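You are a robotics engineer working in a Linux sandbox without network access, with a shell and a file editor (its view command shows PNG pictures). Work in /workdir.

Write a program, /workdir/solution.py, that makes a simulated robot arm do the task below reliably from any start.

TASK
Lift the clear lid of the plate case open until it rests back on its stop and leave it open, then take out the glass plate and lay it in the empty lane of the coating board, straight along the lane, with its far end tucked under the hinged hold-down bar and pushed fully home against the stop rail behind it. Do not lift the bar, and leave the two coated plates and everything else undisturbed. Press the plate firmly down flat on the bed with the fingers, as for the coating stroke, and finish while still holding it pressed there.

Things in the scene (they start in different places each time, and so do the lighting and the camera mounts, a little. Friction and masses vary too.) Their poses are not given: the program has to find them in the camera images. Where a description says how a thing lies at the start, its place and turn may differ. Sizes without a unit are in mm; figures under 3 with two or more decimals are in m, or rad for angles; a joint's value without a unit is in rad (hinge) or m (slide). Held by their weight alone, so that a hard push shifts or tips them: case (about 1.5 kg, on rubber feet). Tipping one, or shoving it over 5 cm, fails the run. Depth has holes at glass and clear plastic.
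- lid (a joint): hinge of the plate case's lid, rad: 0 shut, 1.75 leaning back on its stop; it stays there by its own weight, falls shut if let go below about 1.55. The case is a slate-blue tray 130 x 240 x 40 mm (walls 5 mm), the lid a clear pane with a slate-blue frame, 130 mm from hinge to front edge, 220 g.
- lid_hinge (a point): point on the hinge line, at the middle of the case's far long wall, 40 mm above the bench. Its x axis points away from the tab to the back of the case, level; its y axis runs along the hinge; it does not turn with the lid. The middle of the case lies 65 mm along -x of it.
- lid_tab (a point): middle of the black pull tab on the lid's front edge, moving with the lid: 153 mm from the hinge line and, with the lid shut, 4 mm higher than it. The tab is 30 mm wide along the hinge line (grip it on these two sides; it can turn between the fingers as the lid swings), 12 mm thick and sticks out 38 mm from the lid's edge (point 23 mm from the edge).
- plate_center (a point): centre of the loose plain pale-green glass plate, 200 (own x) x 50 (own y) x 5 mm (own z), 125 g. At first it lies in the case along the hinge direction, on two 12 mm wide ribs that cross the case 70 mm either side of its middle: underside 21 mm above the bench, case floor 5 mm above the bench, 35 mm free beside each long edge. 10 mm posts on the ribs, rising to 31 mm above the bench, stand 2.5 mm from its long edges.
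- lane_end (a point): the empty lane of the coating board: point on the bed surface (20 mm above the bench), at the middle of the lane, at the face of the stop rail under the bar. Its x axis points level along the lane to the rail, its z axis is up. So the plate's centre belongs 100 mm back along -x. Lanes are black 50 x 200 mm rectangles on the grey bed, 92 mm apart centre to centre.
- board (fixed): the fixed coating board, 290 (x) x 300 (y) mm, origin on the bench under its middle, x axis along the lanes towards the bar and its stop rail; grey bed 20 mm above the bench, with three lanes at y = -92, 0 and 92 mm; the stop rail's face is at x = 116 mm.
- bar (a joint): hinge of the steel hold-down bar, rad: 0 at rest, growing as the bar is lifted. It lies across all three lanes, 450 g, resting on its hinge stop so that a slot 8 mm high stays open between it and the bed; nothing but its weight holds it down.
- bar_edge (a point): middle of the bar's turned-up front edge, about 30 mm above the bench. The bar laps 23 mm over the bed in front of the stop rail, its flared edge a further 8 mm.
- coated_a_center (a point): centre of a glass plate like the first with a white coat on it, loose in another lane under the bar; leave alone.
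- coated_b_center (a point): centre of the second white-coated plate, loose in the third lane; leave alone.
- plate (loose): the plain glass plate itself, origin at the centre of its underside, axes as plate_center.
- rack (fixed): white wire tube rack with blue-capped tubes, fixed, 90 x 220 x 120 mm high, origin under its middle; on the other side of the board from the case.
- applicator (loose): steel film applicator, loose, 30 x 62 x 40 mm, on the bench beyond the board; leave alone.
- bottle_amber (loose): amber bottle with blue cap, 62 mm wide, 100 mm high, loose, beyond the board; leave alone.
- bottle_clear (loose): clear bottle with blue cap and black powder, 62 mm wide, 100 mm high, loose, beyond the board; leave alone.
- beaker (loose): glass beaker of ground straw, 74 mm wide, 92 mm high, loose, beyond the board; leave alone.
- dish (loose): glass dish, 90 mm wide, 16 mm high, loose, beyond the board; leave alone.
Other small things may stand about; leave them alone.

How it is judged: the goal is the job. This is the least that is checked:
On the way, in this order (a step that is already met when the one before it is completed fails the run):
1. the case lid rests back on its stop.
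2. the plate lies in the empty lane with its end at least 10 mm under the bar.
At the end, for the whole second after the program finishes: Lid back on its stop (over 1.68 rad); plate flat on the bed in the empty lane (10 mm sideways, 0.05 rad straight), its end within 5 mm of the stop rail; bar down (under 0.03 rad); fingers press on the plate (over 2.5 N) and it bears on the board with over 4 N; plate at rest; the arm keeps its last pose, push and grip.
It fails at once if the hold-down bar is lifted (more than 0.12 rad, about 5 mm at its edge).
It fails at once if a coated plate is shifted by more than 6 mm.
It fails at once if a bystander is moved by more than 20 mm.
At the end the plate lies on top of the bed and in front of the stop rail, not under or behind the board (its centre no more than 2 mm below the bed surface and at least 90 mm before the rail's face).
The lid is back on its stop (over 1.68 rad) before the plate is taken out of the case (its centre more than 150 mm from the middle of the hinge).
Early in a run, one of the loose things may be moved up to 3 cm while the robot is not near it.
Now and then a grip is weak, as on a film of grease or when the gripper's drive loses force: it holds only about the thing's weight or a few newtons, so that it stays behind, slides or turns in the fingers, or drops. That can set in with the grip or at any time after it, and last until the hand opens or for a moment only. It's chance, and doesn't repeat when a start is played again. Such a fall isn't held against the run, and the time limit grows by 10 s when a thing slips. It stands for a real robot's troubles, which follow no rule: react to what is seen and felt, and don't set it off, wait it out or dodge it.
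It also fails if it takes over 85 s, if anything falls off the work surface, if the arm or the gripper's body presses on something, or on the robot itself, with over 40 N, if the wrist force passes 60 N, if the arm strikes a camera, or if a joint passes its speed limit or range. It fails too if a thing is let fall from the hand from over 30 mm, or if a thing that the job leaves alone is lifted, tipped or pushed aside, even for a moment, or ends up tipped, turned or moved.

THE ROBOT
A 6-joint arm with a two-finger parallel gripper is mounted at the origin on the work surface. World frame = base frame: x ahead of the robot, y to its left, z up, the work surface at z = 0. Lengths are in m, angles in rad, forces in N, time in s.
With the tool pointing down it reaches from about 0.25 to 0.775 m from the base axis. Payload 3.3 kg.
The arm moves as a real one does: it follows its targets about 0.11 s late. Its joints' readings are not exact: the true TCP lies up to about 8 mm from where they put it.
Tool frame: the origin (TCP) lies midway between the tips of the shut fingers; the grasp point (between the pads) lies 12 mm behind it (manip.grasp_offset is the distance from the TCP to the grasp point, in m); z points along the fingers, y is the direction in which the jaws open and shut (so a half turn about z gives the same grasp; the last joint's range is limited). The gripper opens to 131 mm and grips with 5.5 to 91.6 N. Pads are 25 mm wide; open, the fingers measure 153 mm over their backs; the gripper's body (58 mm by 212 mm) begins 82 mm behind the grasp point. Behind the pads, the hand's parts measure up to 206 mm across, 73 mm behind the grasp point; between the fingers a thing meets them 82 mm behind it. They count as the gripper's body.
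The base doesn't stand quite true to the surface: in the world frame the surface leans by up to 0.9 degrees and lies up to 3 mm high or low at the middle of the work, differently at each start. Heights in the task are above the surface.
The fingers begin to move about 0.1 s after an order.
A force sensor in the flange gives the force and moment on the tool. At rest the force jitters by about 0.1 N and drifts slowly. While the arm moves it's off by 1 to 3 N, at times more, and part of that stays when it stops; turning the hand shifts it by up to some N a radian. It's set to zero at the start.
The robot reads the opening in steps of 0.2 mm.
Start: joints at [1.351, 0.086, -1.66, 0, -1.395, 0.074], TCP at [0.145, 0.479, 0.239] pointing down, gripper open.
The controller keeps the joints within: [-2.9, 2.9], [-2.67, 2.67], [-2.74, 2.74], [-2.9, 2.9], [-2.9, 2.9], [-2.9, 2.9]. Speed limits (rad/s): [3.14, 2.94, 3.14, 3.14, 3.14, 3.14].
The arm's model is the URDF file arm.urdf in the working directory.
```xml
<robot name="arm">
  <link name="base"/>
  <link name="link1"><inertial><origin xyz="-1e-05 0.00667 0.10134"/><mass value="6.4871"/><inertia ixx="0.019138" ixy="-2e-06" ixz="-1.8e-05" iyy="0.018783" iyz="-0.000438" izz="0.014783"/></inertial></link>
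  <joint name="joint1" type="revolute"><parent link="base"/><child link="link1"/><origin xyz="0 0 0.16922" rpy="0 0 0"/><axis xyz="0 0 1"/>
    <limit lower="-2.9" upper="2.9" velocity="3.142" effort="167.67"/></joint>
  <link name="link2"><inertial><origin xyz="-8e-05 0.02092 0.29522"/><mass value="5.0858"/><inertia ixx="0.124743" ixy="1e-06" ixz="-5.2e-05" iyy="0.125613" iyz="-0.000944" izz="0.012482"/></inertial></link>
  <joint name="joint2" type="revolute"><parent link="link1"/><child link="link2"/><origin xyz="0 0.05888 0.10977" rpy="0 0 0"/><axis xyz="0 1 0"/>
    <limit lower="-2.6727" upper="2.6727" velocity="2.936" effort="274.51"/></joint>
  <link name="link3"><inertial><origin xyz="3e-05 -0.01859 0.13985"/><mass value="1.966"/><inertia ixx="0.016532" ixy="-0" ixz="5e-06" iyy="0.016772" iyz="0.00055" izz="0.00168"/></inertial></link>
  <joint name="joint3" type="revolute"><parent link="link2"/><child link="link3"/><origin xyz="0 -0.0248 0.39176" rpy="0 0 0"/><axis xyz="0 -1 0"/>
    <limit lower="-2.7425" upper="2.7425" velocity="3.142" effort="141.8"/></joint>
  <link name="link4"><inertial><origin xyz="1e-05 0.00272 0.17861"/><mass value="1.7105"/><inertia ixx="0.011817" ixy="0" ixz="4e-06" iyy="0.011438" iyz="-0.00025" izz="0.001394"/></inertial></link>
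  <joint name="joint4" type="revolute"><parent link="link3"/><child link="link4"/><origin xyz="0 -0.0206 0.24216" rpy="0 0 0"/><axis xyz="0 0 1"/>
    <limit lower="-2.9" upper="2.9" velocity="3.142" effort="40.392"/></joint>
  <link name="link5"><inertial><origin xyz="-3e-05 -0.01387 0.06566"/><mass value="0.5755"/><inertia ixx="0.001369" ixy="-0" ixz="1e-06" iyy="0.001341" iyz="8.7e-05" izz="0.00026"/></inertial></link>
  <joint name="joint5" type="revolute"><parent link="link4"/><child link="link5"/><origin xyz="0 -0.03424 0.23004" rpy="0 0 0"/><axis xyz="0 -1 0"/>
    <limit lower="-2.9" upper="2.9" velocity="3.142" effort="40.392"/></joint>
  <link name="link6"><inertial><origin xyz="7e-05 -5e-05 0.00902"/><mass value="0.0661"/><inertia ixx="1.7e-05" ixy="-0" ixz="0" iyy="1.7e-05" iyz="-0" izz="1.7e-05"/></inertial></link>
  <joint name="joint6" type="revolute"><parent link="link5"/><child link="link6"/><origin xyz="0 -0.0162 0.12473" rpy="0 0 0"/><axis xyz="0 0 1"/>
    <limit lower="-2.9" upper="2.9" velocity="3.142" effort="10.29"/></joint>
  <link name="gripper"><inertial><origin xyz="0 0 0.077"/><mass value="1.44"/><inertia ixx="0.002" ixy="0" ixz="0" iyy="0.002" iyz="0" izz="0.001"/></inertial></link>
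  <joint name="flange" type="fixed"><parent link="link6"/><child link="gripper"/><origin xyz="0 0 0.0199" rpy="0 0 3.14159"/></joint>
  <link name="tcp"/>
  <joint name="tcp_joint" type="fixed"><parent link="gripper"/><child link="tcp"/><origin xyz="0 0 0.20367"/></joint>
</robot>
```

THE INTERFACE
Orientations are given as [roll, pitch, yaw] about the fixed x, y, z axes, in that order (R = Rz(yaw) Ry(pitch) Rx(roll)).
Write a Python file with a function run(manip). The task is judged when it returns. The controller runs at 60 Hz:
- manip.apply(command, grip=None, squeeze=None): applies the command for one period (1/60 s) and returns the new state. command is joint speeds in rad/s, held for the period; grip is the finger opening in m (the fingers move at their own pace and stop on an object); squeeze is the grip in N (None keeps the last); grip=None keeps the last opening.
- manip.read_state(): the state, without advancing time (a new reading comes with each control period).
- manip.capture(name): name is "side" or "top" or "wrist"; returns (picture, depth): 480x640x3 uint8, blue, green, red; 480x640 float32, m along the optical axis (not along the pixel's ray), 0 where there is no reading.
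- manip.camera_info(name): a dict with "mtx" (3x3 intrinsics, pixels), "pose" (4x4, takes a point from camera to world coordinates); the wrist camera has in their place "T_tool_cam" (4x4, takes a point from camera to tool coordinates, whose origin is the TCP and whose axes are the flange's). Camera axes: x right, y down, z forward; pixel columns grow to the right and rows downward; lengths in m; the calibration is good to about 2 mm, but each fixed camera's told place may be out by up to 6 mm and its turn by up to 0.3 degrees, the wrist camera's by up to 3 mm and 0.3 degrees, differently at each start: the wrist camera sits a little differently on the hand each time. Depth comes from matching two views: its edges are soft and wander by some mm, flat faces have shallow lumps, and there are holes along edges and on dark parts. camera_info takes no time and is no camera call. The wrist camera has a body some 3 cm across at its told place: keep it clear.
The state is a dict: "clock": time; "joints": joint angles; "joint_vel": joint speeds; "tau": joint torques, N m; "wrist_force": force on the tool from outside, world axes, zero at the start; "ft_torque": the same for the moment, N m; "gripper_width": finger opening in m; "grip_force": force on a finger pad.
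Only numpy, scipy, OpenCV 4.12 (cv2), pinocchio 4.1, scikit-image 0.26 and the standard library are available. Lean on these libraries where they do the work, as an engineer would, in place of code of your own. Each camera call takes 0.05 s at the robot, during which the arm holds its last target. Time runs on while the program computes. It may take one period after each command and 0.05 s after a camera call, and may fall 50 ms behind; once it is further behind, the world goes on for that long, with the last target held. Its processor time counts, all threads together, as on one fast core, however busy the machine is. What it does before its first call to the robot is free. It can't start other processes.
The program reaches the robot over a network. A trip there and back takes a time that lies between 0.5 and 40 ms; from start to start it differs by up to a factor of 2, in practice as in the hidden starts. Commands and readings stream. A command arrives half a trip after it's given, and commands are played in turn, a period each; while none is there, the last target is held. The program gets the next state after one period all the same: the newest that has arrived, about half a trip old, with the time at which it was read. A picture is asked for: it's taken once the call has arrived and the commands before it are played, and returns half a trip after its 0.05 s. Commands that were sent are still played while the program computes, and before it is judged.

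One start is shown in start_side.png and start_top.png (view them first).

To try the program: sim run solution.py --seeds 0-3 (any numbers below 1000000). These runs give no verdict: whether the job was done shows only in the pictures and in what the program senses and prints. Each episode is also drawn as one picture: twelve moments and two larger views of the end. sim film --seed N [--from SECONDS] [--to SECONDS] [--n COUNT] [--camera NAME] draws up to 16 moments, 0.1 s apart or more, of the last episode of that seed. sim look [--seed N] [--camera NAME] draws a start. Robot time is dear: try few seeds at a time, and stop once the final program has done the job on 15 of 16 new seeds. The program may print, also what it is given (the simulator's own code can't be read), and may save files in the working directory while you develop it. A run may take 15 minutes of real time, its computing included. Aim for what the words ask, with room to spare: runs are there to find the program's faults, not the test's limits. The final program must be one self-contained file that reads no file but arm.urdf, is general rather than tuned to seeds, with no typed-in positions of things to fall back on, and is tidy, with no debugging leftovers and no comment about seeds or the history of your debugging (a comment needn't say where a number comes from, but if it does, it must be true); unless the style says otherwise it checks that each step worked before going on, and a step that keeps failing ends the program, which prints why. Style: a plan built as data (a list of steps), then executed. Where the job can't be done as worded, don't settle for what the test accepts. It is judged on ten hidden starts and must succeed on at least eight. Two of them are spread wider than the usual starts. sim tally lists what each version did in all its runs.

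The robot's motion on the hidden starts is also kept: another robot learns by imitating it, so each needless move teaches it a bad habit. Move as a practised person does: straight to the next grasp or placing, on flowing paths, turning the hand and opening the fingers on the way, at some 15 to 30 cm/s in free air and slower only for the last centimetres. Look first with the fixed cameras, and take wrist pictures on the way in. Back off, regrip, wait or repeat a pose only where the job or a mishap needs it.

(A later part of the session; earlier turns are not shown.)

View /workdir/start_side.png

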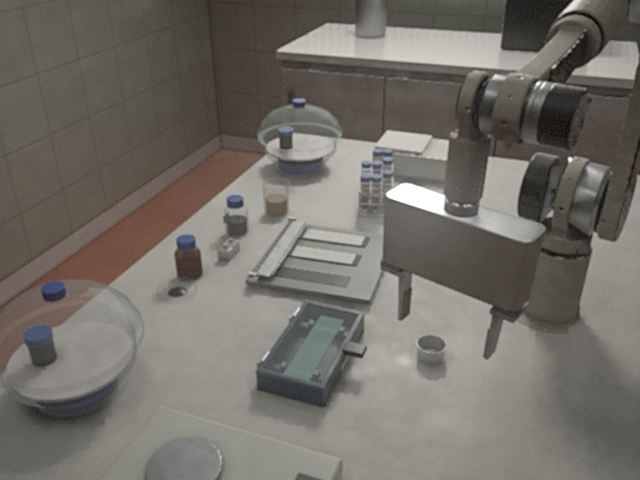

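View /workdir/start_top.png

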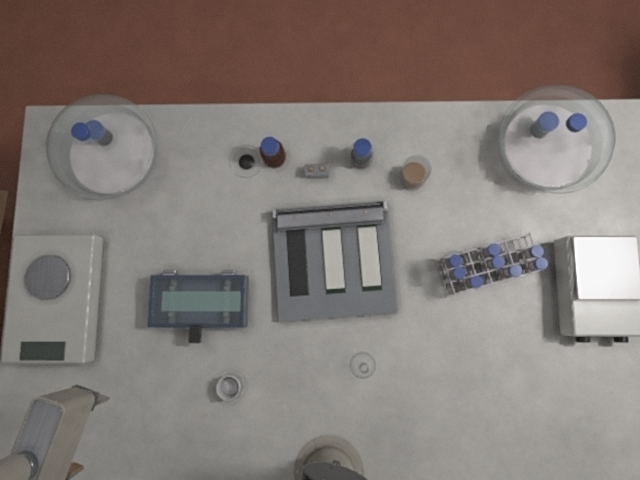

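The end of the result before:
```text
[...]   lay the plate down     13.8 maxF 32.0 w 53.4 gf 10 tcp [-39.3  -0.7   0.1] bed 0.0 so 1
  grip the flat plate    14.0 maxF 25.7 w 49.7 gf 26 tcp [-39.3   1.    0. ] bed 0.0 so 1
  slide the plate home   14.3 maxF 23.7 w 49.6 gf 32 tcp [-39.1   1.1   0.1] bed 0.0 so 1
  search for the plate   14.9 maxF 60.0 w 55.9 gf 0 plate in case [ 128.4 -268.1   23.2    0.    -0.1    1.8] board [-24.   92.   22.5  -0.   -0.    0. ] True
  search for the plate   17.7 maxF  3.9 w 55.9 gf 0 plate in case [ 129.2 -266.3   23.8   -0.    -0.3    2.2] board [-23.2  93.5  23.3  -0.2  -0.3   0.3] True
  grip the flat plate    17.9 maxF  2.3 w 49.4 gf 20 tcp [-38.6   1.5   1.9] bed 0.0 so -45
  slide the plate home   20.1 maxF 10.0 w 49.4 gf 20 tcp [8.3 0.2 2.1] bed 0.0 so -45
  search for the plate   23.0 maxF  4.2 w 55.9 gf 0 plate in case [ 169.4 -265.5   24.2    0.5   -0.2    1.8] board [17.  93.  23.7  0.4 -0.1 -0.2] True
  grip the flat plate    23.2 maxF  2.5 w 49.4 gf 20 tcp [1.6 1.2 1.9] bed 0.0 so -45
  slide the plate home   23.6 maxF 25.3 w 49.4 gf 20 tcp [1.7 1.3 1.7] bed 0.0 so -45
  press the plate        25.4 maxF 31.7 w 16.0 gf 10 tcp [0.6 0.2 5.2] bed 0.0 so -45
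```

```bash
cd /workdir; python rep.py 2 12 15 3 board | tail -n +20; python rep.py 2 18 20.2 5 board | tail -n +20;  python rep.py 2 23.2 26 4 board | tail -n +20; python rep.py 2 7.9 10 4 case | tail -n +20
```

View /workdir/pics/film_33_2.png

```text
carry the plat12.01 [-21.8  89.2 125.7] [  1.3  -2.5 -15.6] [ 0.4 -1.6  0.2] 48.4 15.0
lay the plate 12.11 [-19.5  87.5 115.5] [ -1.   -0.8 -12.3] [-1.  -1.  -2.5] 48.4 15.0
lay the plate 12.16 [-18.7  87.7 111.1] [ -1.8  -0.9 -14.9] [-1.5 -0.9 -1.3] 48.4 15.0
lay the plate 12.21 [-18.4  87.9 106.5] [ -2.3  -0.8 -17. ] [-1.  -1.6 -0.4] 48.4 15.0
lay the plate 12.26 [-18.3  87.9 100.5] [ -2.7  -0.2 -17.5] [-1.1 -1.6 -0.5] 48.4 15.0
lay the plate 12.31 [-18.7  87.7  93.4] [ -2.8   1.1 -16.6] [-1.1 -1.2 -1.1] 48.4 15.0
lay the plate 12.36 [-19.6  87.4  86. ] [ -2.5   2.7 -15. ] [-1.6 -1.  -1.1] 48.4 15.0
lay the plate 12.41 [-20.6  87.6  78.8] [ -2.    3.5 -13.7] [-1.9 -1.3 -1.4] 48.4 15.0
lay the plate 12.46 [-21.4  88.5  72.2] [ -1.5   3.2 -12.9] [-1.3 -1.8 -1.2] 48.4 15.0
lay the plate 12.51 [-21.9  89.5  65.9] [ -1.1   2.3 -12.6] [-1.4 -1.6 -1.1] 48.4 15.0
lay the plate 12.56 [-22.2  90.5  60. ] [ -0.8   1.4 -12.3] [-1.8 -1.  -1.1] 48.4 15.0
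lay the plate 12.61 [-22.3  91.1  54.1] [ -0.7   0.8 -11.6] [-1.6 -1.6 -1.5] 48.4 15.0
lay the plate 12.66 [-22.4  91.3  48.4] [ -0.6   0.5 -10.2] [-1.2 -1.3 -1. ] 48.4 15.0
lay the plate 12.71 [-22.6  91.5  43.2] [-0.4  0.4 -8.3] [-1.5 -1.2 -1.1] 48.4 15.0
lay the plate 12.76 [-22.9  91.5  38.7] [-0.1  0.4 -6.6] [-1.7 -1.4 -1.4] 48.4 15.0
lay the plate 12.81 [-23.   91.5  35.1] [-0.   0.3 -5.3] [-1.9 -1.1 -1.1] 48.4 15.0
lay the plate 12.86 [-23.   91.6  32.3] [-0.1  0.3 -4.4] [-1.7 -0.9 -1.5] 48.4 15.0
lay the plate 12.91 [-22.8  91.7  30.1] [-0.2  0.1 -3.7] [-1.6 -1.1 -1.7] 48.4 15.0
lay the plate 12.96 [-22.7  91.8  28.4] [-0.4  0.  -2.9] [-1.  -1.  -1.4] 48.4 15.0
lay the plate 13.01 [-22.6  91.9  27.1] [-0.4 -0.  -2.2] [-1.6 -0.9 -1.6] 48.4 15.0
lay the plate 13.06 [-22.6  92.   26.2] [-0.5 -0.1 -1.8] [-1.4 -1.1 -1.4] 48.4 15.0
lay the plate 13.11 [-22.5  92.   25.6] [-0.5 -0.1 -1.6] [-1.3 -1.3 -1.1] 48.4 15.0
lay the plate 13.16 [-22.4  92.   25.1] [-0.6 -0.2 -1.7] [-1.9 -1.2 -1.2] 48.4 15.0
lay the plate 13.21 [-22.4  92.1  24.7] [-0.7 -0.2 -1.7] [-1.7 -1.2 -1.2] 48.4 15.0
lay the plate 13.26 [-22.3  92.1  24.2] [-0.7 -0.2 -1.8] [-1.9 -0.8 -0.8] 48.4 15.0
lay the plate 13.31 [-22.4  92.1  23.7] [-0.7 -0.2 -1.8] [-1.8 -1.  -1.2] 48.4 15.0
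lay the plate 13.36 [-22.4  92.1  23.1] [-0.6 -0.2 -1.7] [-1.6 -1.2 -1. ] 48.4 15.0
lay the plate 13.41 [-22.5  92.1  22.5] [-0.6 -0.2 -1.6] [-1.7 -1.3 -1.4] 48.4 15.0
lay the plate 13.46 [-22.5  92.   22. ] [-0.5 -0.1 -1.6] [-1.8 -1.5 -1. ] 48.4 15.0
lay the plate 13.51 [-22.5  92.   21.4] [-0.5 -0.1 -1.5] [-1.8 -0.9 -1. ] 48.4 15.0
lay the plate 13.56 [-22.6  92.   20.9] [-0.5 -0.1 -1.5] [-1.8 -1.2 -1.1] 48.4 15.0
lay the plate 13.61 [-22.6  92.   20.4] [-0.4 -0.1 -1.5] [-2.  -1.2  1.2] 48.4 16.5
lay the plate 13.66 [-22.6  92.   20.3] [-0.5 -0.1 -1.5] [-4.9 -1.5 19. ] 48.4 24.9
lay the plate 13.71 [-22.6  92.   20.3] [-0.5 -0.1 -1.4] [-5.1 -1.8 18.9] 48.4 24.9
lay the plate 13.76 [-22.5  91.5  20.3] [-0.5  0.3 -1.2] [ -4.2 -22.8  22. ] 50.9 11.2
grip the flat 13.81 [-22.3  91.1  20.4] [-0.7  0.8 -0.7] [ -4.6 -16.7  19. ] 54.1 9.3
grip the flat 13.86 [-22.2  91.1  20.4] [-0.8  0.7 -0. ] [ -2.3 -14.4  16.7] 55.3 8.3
grip the flat 13.91 [-22.2  91.3  20.4] [-0.8  0.5  0.6] [-2.6 -1.4 14.5] 54.8 7.5
grip the flat 13.96 [-22.3  92.8  20.3] [-0.7 -0.9  1. ] [ 1.   4.  15.8] 49.7 25.0
grip the flat 14.01 [-22.3  92.8  20.3] [-0.7 -1.   1.2] [ 2.  -3.4 18.2] 49.7 25.9
slide the plat14.06 [-22.3  92.8  20.3] [-0.6 -1.   1.2] [ 2.1 -3.4 18.3] 49.7 25.9
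slide the plat14.11 [-22.3  92.8  20.3] [-0.4 -1.   1.2] [ 2.4 -3.  18.3] 49.7 25.9
slide the plat14.16 [-22.3  92.8  20.3] [ 0.5 -1.   1.2] [ 2.1 -3.2 18.3] 49.7 25.9
slide the plat14.21 [-22.3  92.9  20.3] [ 2.  -1.   1.2] [-1.3 -4.2 12. ] 49.7 25.0
slide the plat14.26 [-22.3  92.9  20.3] [ 4.3 -1.   1.2] [-4.7 -4.6  8. ] 49.7 25.1
slide the plat14.31 [-22.2  92.9  20.3] [ 7.  -1.1  1.3] [-9.1 -6.  12.7] 49.6 28.7
search for the14.36 [-22.1  92.9  20.3] [ 8.8 -1.1  1.3] [-18.1  -6.9  21.8] 49.6 32.9
search for the14.41 [-21.9  92.9  20.3] [ 8.6 -1.   1.3] [-27.5  -4.   32.5] 49.6 35.7
search for the14.46 [-21.9  92.7  20.3] [ 8.6 -0.8  1.3] [-29.5 -18.9  40. ] 50.4 20.1
search for the14.51 [-21.9  91.   20.4] [8.6 0.9 1.2] [-31.6 -17.6  43.4] 53.9 21.8
search for the14.56 [-22.   90.4  20.5] [-2.  -0.9  3. ] [-21.2 -22.7  35.1] 55.1 17.8
search for the14.61 [-21.8  90.6  20.8] [-2.2 -1.1  2.7] [-1.8 -0.   0.2] 55.6 0.0
search for the14.66 [-22.4  90.5  21. ] [-1.6 -1.   2.5] [-1.3 -0.7  0.2] 55.9 0.0
search for the14.71 [-23.   90.3  21.1] [-1.  -0.8  2.4] [-1.5 -0.9 -0.3] 55.9 0.0
search for the14.76 [-23.2  90.3  21.2] [-0.8 -0.7  2.2] [-1.7 -1.1 -0.4] 55.9 0.0
search for the14.81 [-23.1  90.3  21.5] [-0.9 -0.8  1.9] [-1.6 -1.  -0.4] 55.9 0.0
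search for the14.86 [-23.1  90.3  21.9] [-0.9 -0.8  1.6] [-1.8 -0.9 -0.1] 55.9 0.0
search for the14.91 [-23.3  90.3  22.3] [-0.7 -0.7  1.2] [-1.8 -1.1 -0.1] 55.9 0.0
search for the14.96 [-23.4  90.2  22.7] [-0.6 -0.7  0.8] [-1.8 -1.  -0.2] 55.9 0.0
slide the plat18.01 [-67.6  93.6  22. ] [-0.1 -0.2 -0.7] [-1.7 -1.3  0.2] 49.4 20.0
slide the plat18.09 [-67.6  93.6  21.7] [ 2.2 -0.2 -0.4] [-1.1 -0.9  2.4] 49.4 20.0
slide the plat18.18 [-67.8  93.5  20.5] [ 6.5 -0.3  0.9] [-2.5 -2.3  2. ] 49.6 20.0
slide the plat18.26 [-64.1  94.6  20.4] [ 7.6 -1.6  1.1] [-1.9 -0.6 -0.5] 49.7 20.0
slide the plat18.34 [-58.1  95.   20.6] [ 6.5 -2.2  1. ] [-1.1 -1.  -1.4] 49.7 20.0
slide the plat18.43 [-52.8  94.5  20.8] [ 6.1 -1.8  0.7] [-2.3 -1.1 -0.7] 49.7 20.0
slide the plat18.51 [-47.7  93.8  21.1] [ 5.9 -1.4  0.5] [-1.7 -0.6 -1.7] 49.6 20.0
slide the plat18.59 [-42.6  93.2  21.4] [ 5.3 -0.9  0.3] [-2.  -1.  -1.3] 49.6 20.0
slide the plat18.68 [-37.9  92.8  21.7] [ 3.6 -0.6  0.1] [-1.5 -1.6 -0.9] 49.6 20.0
slide the plat18.76 [-34.4  92.5  21.8] [ 1.6 -0.4 -0. ] [-2.  -0.7 -1.1] 49.6 20.0
slide the plat18.84 [-32.7  92.3  21.8] [ 0.7 -0.2 -0.1] [-1.4 -0.9 -1.2] 49.6 20.0
slide the plat18.93 [-31.9  92.3  21.9] [ 0.8 -0.2 -0.2] [-2.  -0.9 -1.4] 49.6 20.0
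slide the plat19.01 [-31.2  92.3  22.1] [ 0.8 -0.2 -0.3] [-2.3 -0.9 -1.3] 49.6 20.0
slide the plat19.09 [-30.3  92.3  22.2] [ 0.8 -0.2 -0.5] [-2.2 -1.3 -1.3] 49.6 20.0
slide the plat19.18 [-29.4  92.4  22.2] [ 0.7 -0.3 -0.5] [-2.5 -0.7 -1.2] 49.6 20.0
slide the plat19.26 [-28.5  92.4  22.2] [ 0.7 -0.3 -0.4] [-2.1 -1.2 -0.9] 49.6 20.0
slide the plat19.34 [-27.7  92.3  22.1] [ 0.7 -0.2 -0.4] [-1.8 -1.2 -1. ] 49.6 20.0
slide the plat19.43 [-27.1  92.3  22.1] [ 0.9 -0.2 -0.3] [-3.2 -1.2 -1.2] 49.6 20.0
slide the plat19.51 [-26.5  92.2  22. ] [ 1.1 -0.1 -0.2] [-3.3 -0.8 -1.1] 49.6 20.0
slide the plat19.59 [-25.6  92.3  22. ] [ 1.  -0.2 -0.2] [-4.  -1.3 -1.1] 49.6 20.0
slide the plat19.68 [-24.6  92.3  22. ] [ 0.9 -0.2 -0.3] [-3.6 -1.2 -1.2] 49.6 20.0
slide the plat19.76 [-23.7  92.3  22. ] [ 0.8 -0.2 -0.3] [-3.2 -1.4 -0.6] 49.4 20.0
slide the plat19.84 [-22.9  92.3  22.1] [ 0.7 -0.2 -0.4] [-3.6 -1.5 -0.1] 49.4 20.0
slide the plat19.93 [-22.   92.3  22.1] [ 0.6 -0.2 -0.4] [-3.8 -1.2 -0.4] 49.4 20.0
slide the plat20.01 [-21.3  92.3  22.1] [ 0.2 -0.2 -0.4] [-3.7 -1.6 -0.4] 49.4 20.0
slide the plat20.09 [-20.8  92.3  22.1] [-0.2 -0.2 -0.4] [-3.8 -1.6 -0. ] 49.4 20.0
search for the20.18 [-20.6  92.3  22.1] [-0.4 -0.2 -0.4] [-3.8 -1.6 -0.2] 49.4 20.0
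grip the flat 23.21 [-27.4  93.2  21.9] [-0.6 -0.  -0.7] [-1.7 -1.3  0.3] 49.4 20.0
slide the plat23.27 [-27.4  93.2  21.9] [-0.6 -0.  -0.7] [-1.9 -1.6  0.4] 49.4 20.0
slide the plat23.34 [-27.4  93.2  21.9] [-0.5 -0.1 -0.7] [-1.6 -1.5  0.9] 49.4 20.0
slide the plat23.41 [-27.4  93.2  21.9] [-0.1 -0.2 -0.7] [-1.7 -1.4  1.2] 49.4 20.0
slide the plat23.48 [-27.4  93.2  21.9] [ 0.4 -0.2 -0.6] [-2.2 -1.2  9.4] 49.4 20.0
slide the plat23.54 [-27.4  93.2  21.8] [ 1.  -0.3 -0.5] [-2.3 -0.8 16.7] 49.4 20.0
slide the plat23.61 [-27.3  93.2  21.8] [ 1.6 -0.5 -0.4] [-6.7 -2.  20.9] 49.4 20.0
press the plat23.68 [-27.2  93.3  21.7] [ 1.8 -0.6 -0.3] [-12.6  -3.8  28.4] 49.4 20.0
press the plat23.74 [-27.2  93.3  21.7] [ 1.8 -0.6 -0.3] [-13.1  -4.2  28.6] 49.4 20.0
press the plat23.81 [-27.4  93.3  20.9] [ 2.  -0.6  0.5] [-3.2 -1.9  0.1] 53.9 0.0
press the plat23.88 [-27.6  93.2  20.3] [ 2.2 -0.4  1.2] [-2.1 -6.4  9.7] 55.4 4.3
press the plat23.94 [-27.6  93.2  20.3] [ 1.9 -0.5  2.1] [-3.3 -7.1  8. ] 55.8 3.6
press the plat24.01 [-27.5  93.2  20.3] [ 1.3 -0.7  4.2] [-2.9 -6.5  7.6] 55.9 3.5
press the plat24.07 [-27.5  93.3  20.5] [ 0.3 -0.9  7.2] [-1.5 -0.2 -0.2] 55.9 0.0
press the plat24.14 [-28.   93.1  22.1] [-0.1 -1.   8.7] [-0.9 -0.9 -0.3] 55.9 0.0
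press the plat24.21 [-28.8  92.9  25.6] [ 0.1 -0.8  7.3] [-1.6 -1.3 -0.1] 55.9 0.0
press the plat24.27 [-28.8  93.   29.7] [-0.1 -1.   4.2] [-1.6 -1.6  0.1] 55.9 0.0
press the plat24.34 [-28.6  93.1  32.6] [-0.4 -1.1  1.4] [-2.  -1.5  0.4] 55.9 0.0
press the plat24.41 [-28.6  93.1  33.9] [-0.4 -1.1  0.1] [-1.7 -1.4  0.1] 48.0 0.0
press the plat24.48 [-28.7  93.1  34.1] [-0.3 -1.1 -0.6] [-1.7 -1.3 -0.3] 34.4 0.0
press the plat24.54 [-28.8  93.1  34.1] [-0.2 -1.1 -1.8] [-1.6 -1.   0. ] 21.3 0.0
press the plat24.61 [-28.7  93.   34.1] [-0.3 -1.  -3.5] [-1.6 -1.3 -0.3] 17.3 0.0
press the plat24.68 [-28.7  92.8  34. ] [-0.3 -0.8 -5. ] [-1.5 -1.4  0.3] 16.3 0.0
press the plat24.74 [-28.2  92.8  33.2] [-0.8 -0.8 -5.1] [-1.9 -1.1  0.1] 16.1 0.0
press the plat24.81 [-27.4  92.9  31.8] [-1.6 -0.9 -4.4] [-1.7 -1.1 -0. ] 16.0 0.0
press the plat24.88 [-27.2  92.8  30.4] [-1.8 -0.8 -3.7] [-1.3 -1.2  0.6] 16.0 0.0
press the plat24.94 [-27.5  92.7  29. ] [-1.5 -0.7 -3. ] [-1.4 -0.8 -0.1] 16.0 0.0
press the plat25.01 [-27.9  92.4  27.8] [-1.1 -0.4 -2.4] [-1.7 -0.8  0.3] 16.0 0.0
press the plat25.07 [-28.2  92.3  26.8] [-0.8 -0.3 -2. ] [-1.7 -1.1 -0.1] 16.0 0.0
press the plat25.14 [-28.4  92.2  25.9] [-0.6 -0.2 -1.8] [-1.5 -0.7  0.2] 16.0 0.0
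press the plat25.21 [-28.4  92.2  25.2] [-0.6 -0.2 -1.8] [-4.3 -1.2 12.5] 16.0 6.1
press the plat25.27 [-28.4  92.2  25.2] [-0.6 -0.2 -1.8] [-5.3 -0.7 20.7] 16.0 10.3
press the plat25.34 [-28.4  92.2  25.2] [-0.6 -0.2 -1.8] [-5.1 -0.9 20.5] 16.0 10.3
press the plat25.41 [-28.4  92.2  25.2] [-0.6 -0.2 -1.8] [-5.4 -0.7 20.5] 16.0 10.3
pick the plate7.91 [-11.7  -0.3  60.4] [  4.4  -1.4 -12.7] [-0.6 -0.1  0.3] 55.9 0.0
pick the plate7.97 [-9.  -0.4 52.4] [  4.   -1.4 -11.9] [-0.4  0.   0.8] 55.9 0.0
pick the plate8.04 [-6.6 -0.6 45.1] [  3.4  -1.2 -10.9] [-0.2  0.8  0.7] 55.9 0.0
pick the plate8.11 [-4.4 -1.  38.4] [ 2.6 -0.9 -8.9] [0.5 0.2 1.1] 55.9 0.0
pick the plate8.18 [-2.7 -1.4 32.6] [ 1.9 -0.6 -6.7] [-0.1 -0.2  0.1] 55.9 0.0
pick the plate8.24 [-1.3 -1.6 28.2] [ 1.4 -0.3 -5.2] [-0.4  0.3  0.1] 55.9 0.0
pick the plate8.31 [-0.3 -1.6 25. ] [ 1.  -0.4 -4.1] [-0.2  0.4 -0.1] 55.9 0.0
pick the plate8.38 [ 0.6 -1.5 22.7] [ 0.5 -0.4 -3. ] [-0.4  0.2  0.3] 55.9 0.0
pick the plate8.44 [ 1.1 -1.5 21.1] [ 0.2 -0.5 -2.1] [ 0.5 -0.2  0.3] 55.9 0.0
pick the plate8.51 [ 1.4 -1.5 20.1] [ 0.1 -0.5 -1.7] [-0.2 -0.2  0.2] 55.9 0.0
pick the plate8.57 [ 1.7 -1.4 19.4] [ 0.  -0.6 -1.7] [-0.1 -0.   0.1] 55.9 0.0
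pick the plate8.64 [ 1.9 -1.3 18.9] [ 0.  -0.6 -1.8] [ 0.  -0.6  0.6] 55.9 0.0
pick the plate8.71 [ 2.1 -1.3 18.3] [ 0.  -0.7 -1.8] [-0.2 -0.1  0.3] 55.9 0.0
pick the plate8.78 [ 2.2 -1.4 17.6] [ 0.  -0.6 -1.7] [-0.  -0.2  0.6] 55.9 0.0
pick the plate8.84 [ 2.4 -1.5 16.8] [ 0.  -0.5 -1.6] [-0.1 -0.   1.1] 55.9 0.0
pick the plate8.91 [ 2.6 -1.5 16.1] [ 0.1 -0.5 -1.5] [-0.   0.2  0.6] 55.9 0.0
pick the plate8.97 [ 2.8 -1.6 15.4] [ 0.1 -0.4 -1.5] [0.2 0.  0.7] 55.9 0.0
pick the plate9.11 [ 2.9 -1.6 15. ] [-0.  -0.5 -1.3] [-7.6 -1.2 18.4] 55.9 8.9
pick the plate9.18 [ 3.1 -1.4 14.7] [-0.2 -0.6 -1.1] [0.6 0.2 2. ] 49.1 1.6
pick the plate9.24 [ 3.3 -1.3 14.6] [-0.4 -0.7 -1. ] [-2.2 -0.2  8.7] 48.4 15.0
carry the plat9.31 [ 3.4 -1.3 14.7] [-0.4 -0.7 -0.9] [-2.  -0.2  8.3] 48.4 15.0
carry the plat9.38 [ 3.3 -1.3 14.7] [-0.4 -0.7 -0. ] [-2.2 -0.4  8.1] 48.4 15.0
carry the plat9.44 [ 3.3 -1.3 14.7] [-0.5 -0.7  2.3] [-2.1 -0.3  8.3] 48.4 15.0
carry the plat9.51 [ 3.4 -1.3 14.7] [-0.5 -0.6  6.1] [-0.8 -0.2  5.3] 48.4 15.0
carry the plat9.57 [ 3.  -2.4 15.5] [-0.2  0.5 10. ] [ 0.1  0.2 -2. ] 48.4 15.0
carry the plat9.64 [ 1.9 -4.6 18.3] [ 0.5  2.8 13.2] [ 0.4 -0.7 -1.9] 48.4 15.0
carry the plat9.71 [ 1.4 -5.4 23.8] [-0.   3.6 15.5] [ 0.4 -0.7 -2.3] 48.4 15.0
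carry the plat9.78 [ 1.8 -4.9 32.1] [-1.9  3.3 16.9] [-0.  -0.3 -2.3] 48.4 15.0
carry the plat9.84 [ 1.9 -4.4 42.3] [-3.7  2.8 17.1] [ 0.5 -0.5 -1.8] 48.4 15.0
carry the plat9.91 [ 0.9 -3.6 53.4] [-4.5  1.3 16. ] [ 0.3 -0.5 -1.2] 48.4 15.0
carry the plat9.97 [-0.4 -3.3 64.3] [-4.4 -3.1 13.7] [ 0.5  0.1 -0.4] 48.4 15.0
```

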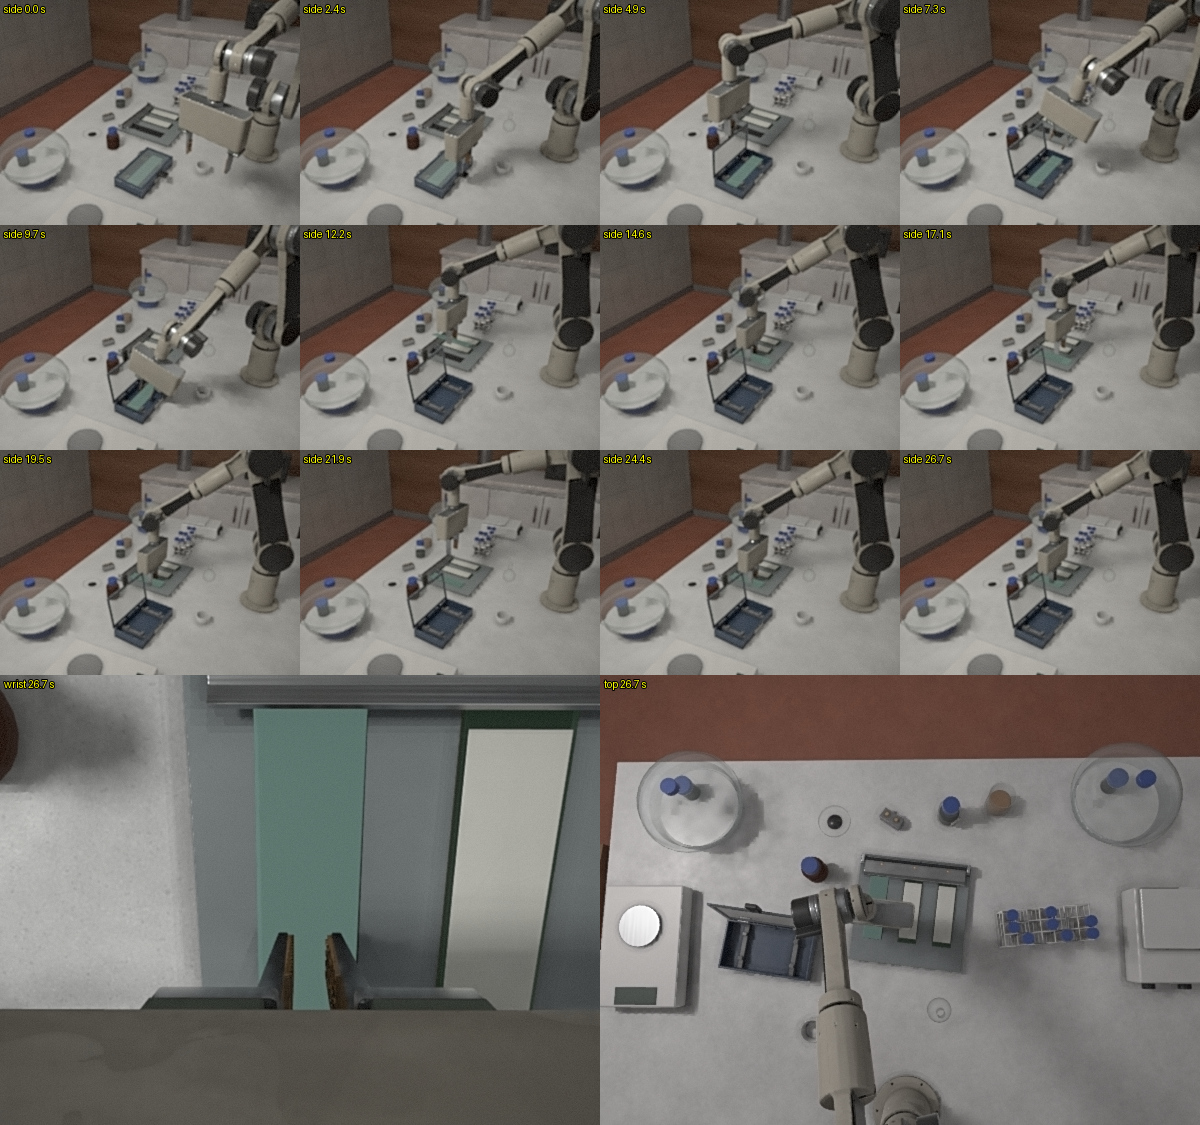

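```bash
cd /workdir; python rep.py 2 2.4 5.7 5 case | tail -n +20; cat > t7.py <<'E'
import pickle,numpy as np
np.set_printoptions(precision=2,suppress=True,linewidth=200)
log,_,_=pickle.load(open('logs/2.pkl','rb'))
t=np.array([l[1]['clock'] for l in log]);q=np.array([l[1]['joints'] for l in log]);g=np.array([l[2] for l in log])
for i in np.where((t>17.9)&(t<19.2))[0][::3]:
    gl=np.array([np.interp(t[i]-.11,t,c) for c in g.T])
    print(round(t[i],2),(g[i]-g[i-1])*6e4,(gl-q[i])*1e3,log[i][1]['tau'])
E
python t7.py
```

```text
grip the tab  2.42 [-83.5  -0.4  77.8] [ -2.6   0.5 -14.8] [-3.  -0.9 -0.2] 55.9 0.0
grip the tab  2.50 [-85.3  -0.3  66.8] [ -0.9   0.3 -13.1] [-2.1 -1.3 -0.1] 55.9 0.0
grip the tab  2.58 [-85.4   0.   57. ] [ -0.7  -0.2 -11.2] [-2.  -1.1  0.1] 55.9 0.0
grip the tab  2.67 [-85.4   0.   48.3] [-0.7 -0.2 -8.8] [-2.4 -1.2 -0.4] 55.9 0.0
grip the tab  2.75 [-85.5  -0.1  41.3] [-0.6 -0.1 -6.4] [-1.6 -0.5 -0.6] 55.9 0.0
grip the tab  2.83 [-85.7  -0.2  36.3] [-0.4 -0.  -3.5] [-2.2 -0.9 -0.7] 55.9 0.0
grip the tab  2.92 [-85.8  -0.3  33.6] [-0.3 -0.  -1.1] [-1.5 -1.  -0.4] 55.9 0.0
grip the tab  3.00 [-85.8  -0.1  33. ] [-0.3 -0.2 -0.5] [-1.5 -1.3  0.1] 50.9 0.0
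grip the tab  3.08 [-85.8   0.1  33. ] [-0.3 -0.4 -0.5] [-1.6 -1.4  0.2] 34.4 0.0
grip the tab  3.17 [-85.8  -0.   32.9] [-0.3 -0.2 -0.4] [-0.9 -3.4  3.2] 29.9 7.0
swing the lid 3.25 [-85.8  -0.   32.9] [-0.3 -0.2 -0.1] [-1.  -3.7  3.5] 29.9 7.0
swing the lid 3.33 [-85.8  -0.   32.9] [-0.1 -0.3  2.3] [-1.2 -3.4  3.6] 29.9 7.0
swing the lid 3.42 [-85.8  -0.1  33.1] [ 0.4 -0.2  8.5] [ 2.  -0.5 -2.4] 29.9 7.0
swing the lid 3.50 [-86.5  -1.1  36.3] [ 2.3  0.8 14.9] [ 1.4  1.8 -3.4] 29.9 7.0
swing the lid 3.58 [-86.8  -1.7  45.6] [ 4.9  1.4 17.3] [ 2.5 -2.5 -3. ] 29.9 7.0
swing the lid 3.67 [-85.2  -1.6  58.2] [ 7.1  1.4 17.8] [-1.6 -5.6 -2. ] 29.9 7.0
swing the lid 3.75 [-81.9  -1.4  71.7] [ 9.   1.2 18. ] [-3.7 -4.8 -1.4] 29.9 7.0
swing the lid 3.83 [-77.   -1.2  85.5] [10.8  1.  17.6] [-3.9 -4.9 -1.3] 29.9 7.0
swing the lid 3.92 [-70.7  -1.   99.1] [12.5  0.8 16.6] [-3.8 -5.  -1.2] 29.9 7.0
swing the lid 4.00 [-63.1  -0.8 112. ] [13.9  0.6 15.5] [-3.3 -4.7 -1.2] 29.9 7.0
swing the lid 4.08 [-54.2  -0.7 124.2] [15.4  0.5 14.2] [-3.3 -6.4 -2.2] 29.9 7.0
swing the lid 4.17 [-43.8  -0.2 136.7] [16.2 -0.  11.5] [-2.  -4.8 -3.8] 29.9 7.0
swing the lid 4.25 [-32.3   0.5 148.4] [16.8 -0.7  8.5] [ 0.3 -4.2 -4.7] 29.9 7.0
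swing the lid 4.33 [-20.3   0.6 157.8] [17.8 -0.7  6.6] [-0.7 -4.2 -3.7] 29.9 7.0
swing the lid 4.42 [ -7.8   0.5 165.6] [18.8 -0.6  4.9] [-3.2 -5.5 -2. ] 29.9 7.0
swing the lid 4.50 [  5.6   0.4 172.2] [19.7 -0.5  3.1] [-4.1 -5.  -0.1] 29.9 7.0
swing the lid 4.58 [ 19.5   0.3 177.4] [19.9 -0.4  1.2] [-3.5 -6.7  0.4] 29.9 7.0
swing the lid 4.67 [ 33.7   0.3 181.3] [19.1 -0.3 -0.8] [-3.  -6.5  1.6] 29.9 7.0
swing the lid 4.75 [ 47.4   0.5 183.7] [17.1 -0.5 -2.5] [-2.8 -6.6  1.3] 29.9 7.0
swing the lid 4.83 [ 59.8   0.6 184.8] [14.8 -0.6 -3.6] [-2.1 -6.6  2.5] 29.9 7.0
swing the lid 4.92 [ 70.4   0.6 184.9] [12.6 -0.6 -4.4] [-2.4 -7.3  2.4] 29.9 7.0
swing the lid 5.00 [ 79.3   0.6 184.5] [10.3 -0.6 -4.7] [-2.5 -6.8  1.7] 29.9 7.0
swing the lid 5.08 [ 86.4   0.7 183.8] [ 6.9 -0.6 -4.5] [-1.4 -7.   2.6] 29.9 7.0
swing the lid 5.17 [ 90.9   0.7 183.1] [ 3.4 -0.6 -4. ] [-1.4 -7.4  3.4] 29.9 7.0
swing the lid 5.25 [ 92.8   0.7 182.8] [ 1.6 -0.6 -3.8] [-1.8 -6.8  3.4] 29.9 7.0
swing the lid 5.33 [ 93.    0.8 182.8] [ 1.4 -0.7 -3.7] [-1.2  0.2  0.1] 30.9 0.0
swing the lid 5.42 [ 92.8   1.  182.7] [ 1.5 -0.9 -3.6] [-2.4 -1.1  0.4] 44.4 0.0
swing the lid 5.50 [ 92.9   1.  181.9] [ 1.5 -1.  -2.9] [-2.3 -1.4  0.1] 53.9 0.0
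swing the lid 5.58 [ 93.    0.8 181. ] [ 0.3 -0.7 -1.7] [-2.4 -0.9  0.4] 55.6 0.0
swing the lid 5.67 [ 93.1   0.7 180.7] [-5.6 -0.6 -0.7] [-1.7 -1.5  0.2] 55.9 0.0
17.91 [-0.09  0.22  0.28 -0.   -0.06 -0.08] [ 0.02  0.87 -0.86  0.39  0.45 -0.22] [  6.85 -12.15   8.81   0.62   2.09  -0.41]
17.96 [-2.64  6.25  7.87 -0.01 -1.65 -2.2 ] [ 0.01  0.88 -0.85  0.39  0.45 -0.22] [  6.91 -11.6    8.87   0.57   2.17  -0.41]
18.01 [-10.59  25.16  31.69  -0.03  -6.66  -8.84] [ 0.02  0.87 -0.85  0.39  0.46 -0.07] [ 6.51 -9.93  9.45  0.67  2.15 -0.31]
18.06 [-23.22  55.34  69.81  -0.08 -14.75 -19.37] [-0.04  0.83 -0.75  0.39  0.39  0.06] [ 4.92 -7.11 12.32  0.65  1.83 -0.37]
18.11 [-36.44  87.36 110.51  -0.13 -23.59 -30.34] [-0.33  0.67  0.13  0.4  -0.04  0.31] [ 1.51 -4.06 18.89  0.82  1.7  -0.47]
18.16 [-45.71 110.52 140.34  -0.17 -30.37 -37.98] [-1.14  0.48  2.09  0.36 -0.48  0.51] [-3.82 -2.41 25.97  0.82  1.06 -0.43]
18.21 [-49.24 120.22 153.34  -0.19 -33.71 -40.8 ] [-2.57  0.32  3.32  0.14 -1.4   0.67] [-9.43 -2.88 27.31  0.55  0.27 -0.32]
18.26 [-49.11 121.16 155.24  -0.2  -34.67 -40.58] [-3.66  0.19  2.88 -0.08 -2.8   0.64] [-9.56 -4.92 24.16  0.43 -0.76 -0.38]
18.31 [-48.55 121.   155.74  -0.21 -35.32 -40.  ] [-4.   -0.2   2.16 -0.2  -4.41  0.52] [-9.01 -8.99 23.7   0.36 -2.16 -0.38]
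18.36 [-47.99 120.86 156.24  -0.22 -35.96 -39.43] [-3.68 -0.79  1.15 -0.21 -4.67  0.44] [ -8.2  -11.62  22.65   0.36  -2.12  -0.31]
18.41 [-47.44 120.72 156.75  -0.23 -36.6  -38.87] [-3.01 -1.32  0.15 -0.22 -3.5   0.39] [ -7.7  -12.68  22.2    0.33  -1.82  -0.32]
18.46 [-46.9  120.59 157.26  -0.24 -37.24 -38.32] [-2.26 -1.61 -0.57 -0.23 -2.55  0.37] [ -7.51 -12.97  22.28   0.24  -1.86  -0.31]
18.51 [-46.02 119.56 156.59  -0.25 -37.58 -37.49] [-1.58 -1.66 -1.02 -0.24 -1.96  0.37] [ -7.27 -12.82  22.52   0.34  -1.9   -0.38]
18.56 [-42.36 111.36 146.42  -0.24 -35.57 -34.51] [-0.99 -1.57 -1.29 -0.25 -1.49  0.35] [ -7.14 -12.94  22.6    0.27  -1.95  -0.21]
18.61 [-34.58  92.21 121.59  -0.21 -29.8  -28.35] [-0.56 -1.35 -1.39 -0.27 -1.14  0.31] [ -7.1  -13.87  22.06   0.15  -1.92  -0.34]
18.66 [-24.24  65.91  87.03  -0.15 -21.41 -20.25] [-0.31 -1.03 -1.29 -0.27 -0.97  0.19] [ -6.77 -15.72  21.24   0.17  -1.95  -0.36]
18.71 [-14.68  41.21  54.35  -0.1  -13.31 -12.81] [-0.16 -0.73 -1.09 -0.29 -0.93  0.04] [ -6.4  -18.03  20.24   0.    -2.02  -0.47]
18.76 [-8.74 25.76 33.84 -0.06 -8.18 -8.2 ] [-0.07 -0.53 -0.91 -0.3  -0.91 -0.09] [ -6.36 -19.42  19.76   0.03  -1.92  -0.37]
18.81 [-6.85 20.84 27.3  -0.05 -6.55 -6.73] [ 0.02 -0.44 -0.79 -0.3  -0.79 -0.12] [ -6.54 -19.01  20.04  -0.05  -2.03  -0.36]
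18.86 [-6.77 20.65 27.07 -0.05 -6.51 -6.66] [ 0.1  -0.33 -0.68 -0.31 -0.56 -0.07] [ -6.78 -17.24  21.14  -0.11  -1.93  -0.3 ]
18.91 [-6.75 20.65 27.09 -0.05 -6.52 -6.65] [ 0.12 -0.11 -0.52 -0.31 -0.32  0.01] [ -7.08 -15.3   22.05  -0.11  -1.96  -0.38]
18.96 [-6.74 20.64 27.1  -0.05 -6.54 -6.63] [ 0.09  0.23 -0.31 -0.32 -0.16  0.05] [ -7.38 -14.18  22.54  -0.25  -1.92  -0.37]
19.01 [-6.73 20.64 27.12 -0.05 -6.56 -6.62] [ 0.03  0.52 -0.21 -0.32 -0.08  0.07] [ -7.29 -13.66  22.65  -0.2   -1.85  -0.31]
19.06 [-6.71 20.64 27.13 -0.05 -6.58 -6.61] [-0.01  0.67 -0.24 -0.33 -0.06  0.07] [ -7.41 -13.72  22.48  -0.29  -1.98  -0.44]
19.11 [-6.7  20.63 27.15 -0.05 -6.6  -6.59] [-0.03  0.69 -0.35 -0.32 -0.04  0.08] [ -7.33 -14.05  22.48  -0.41  -1.97  -0.31]
19.16 [-6.69 20.63 27.16 -0.05 -6.62 -6.58] [-0.03  0.63 -0.47 -0.32 -0.03  0.08] [ -7.3  -14.27  22.3   -0.43  -1.9   -0.33]
```

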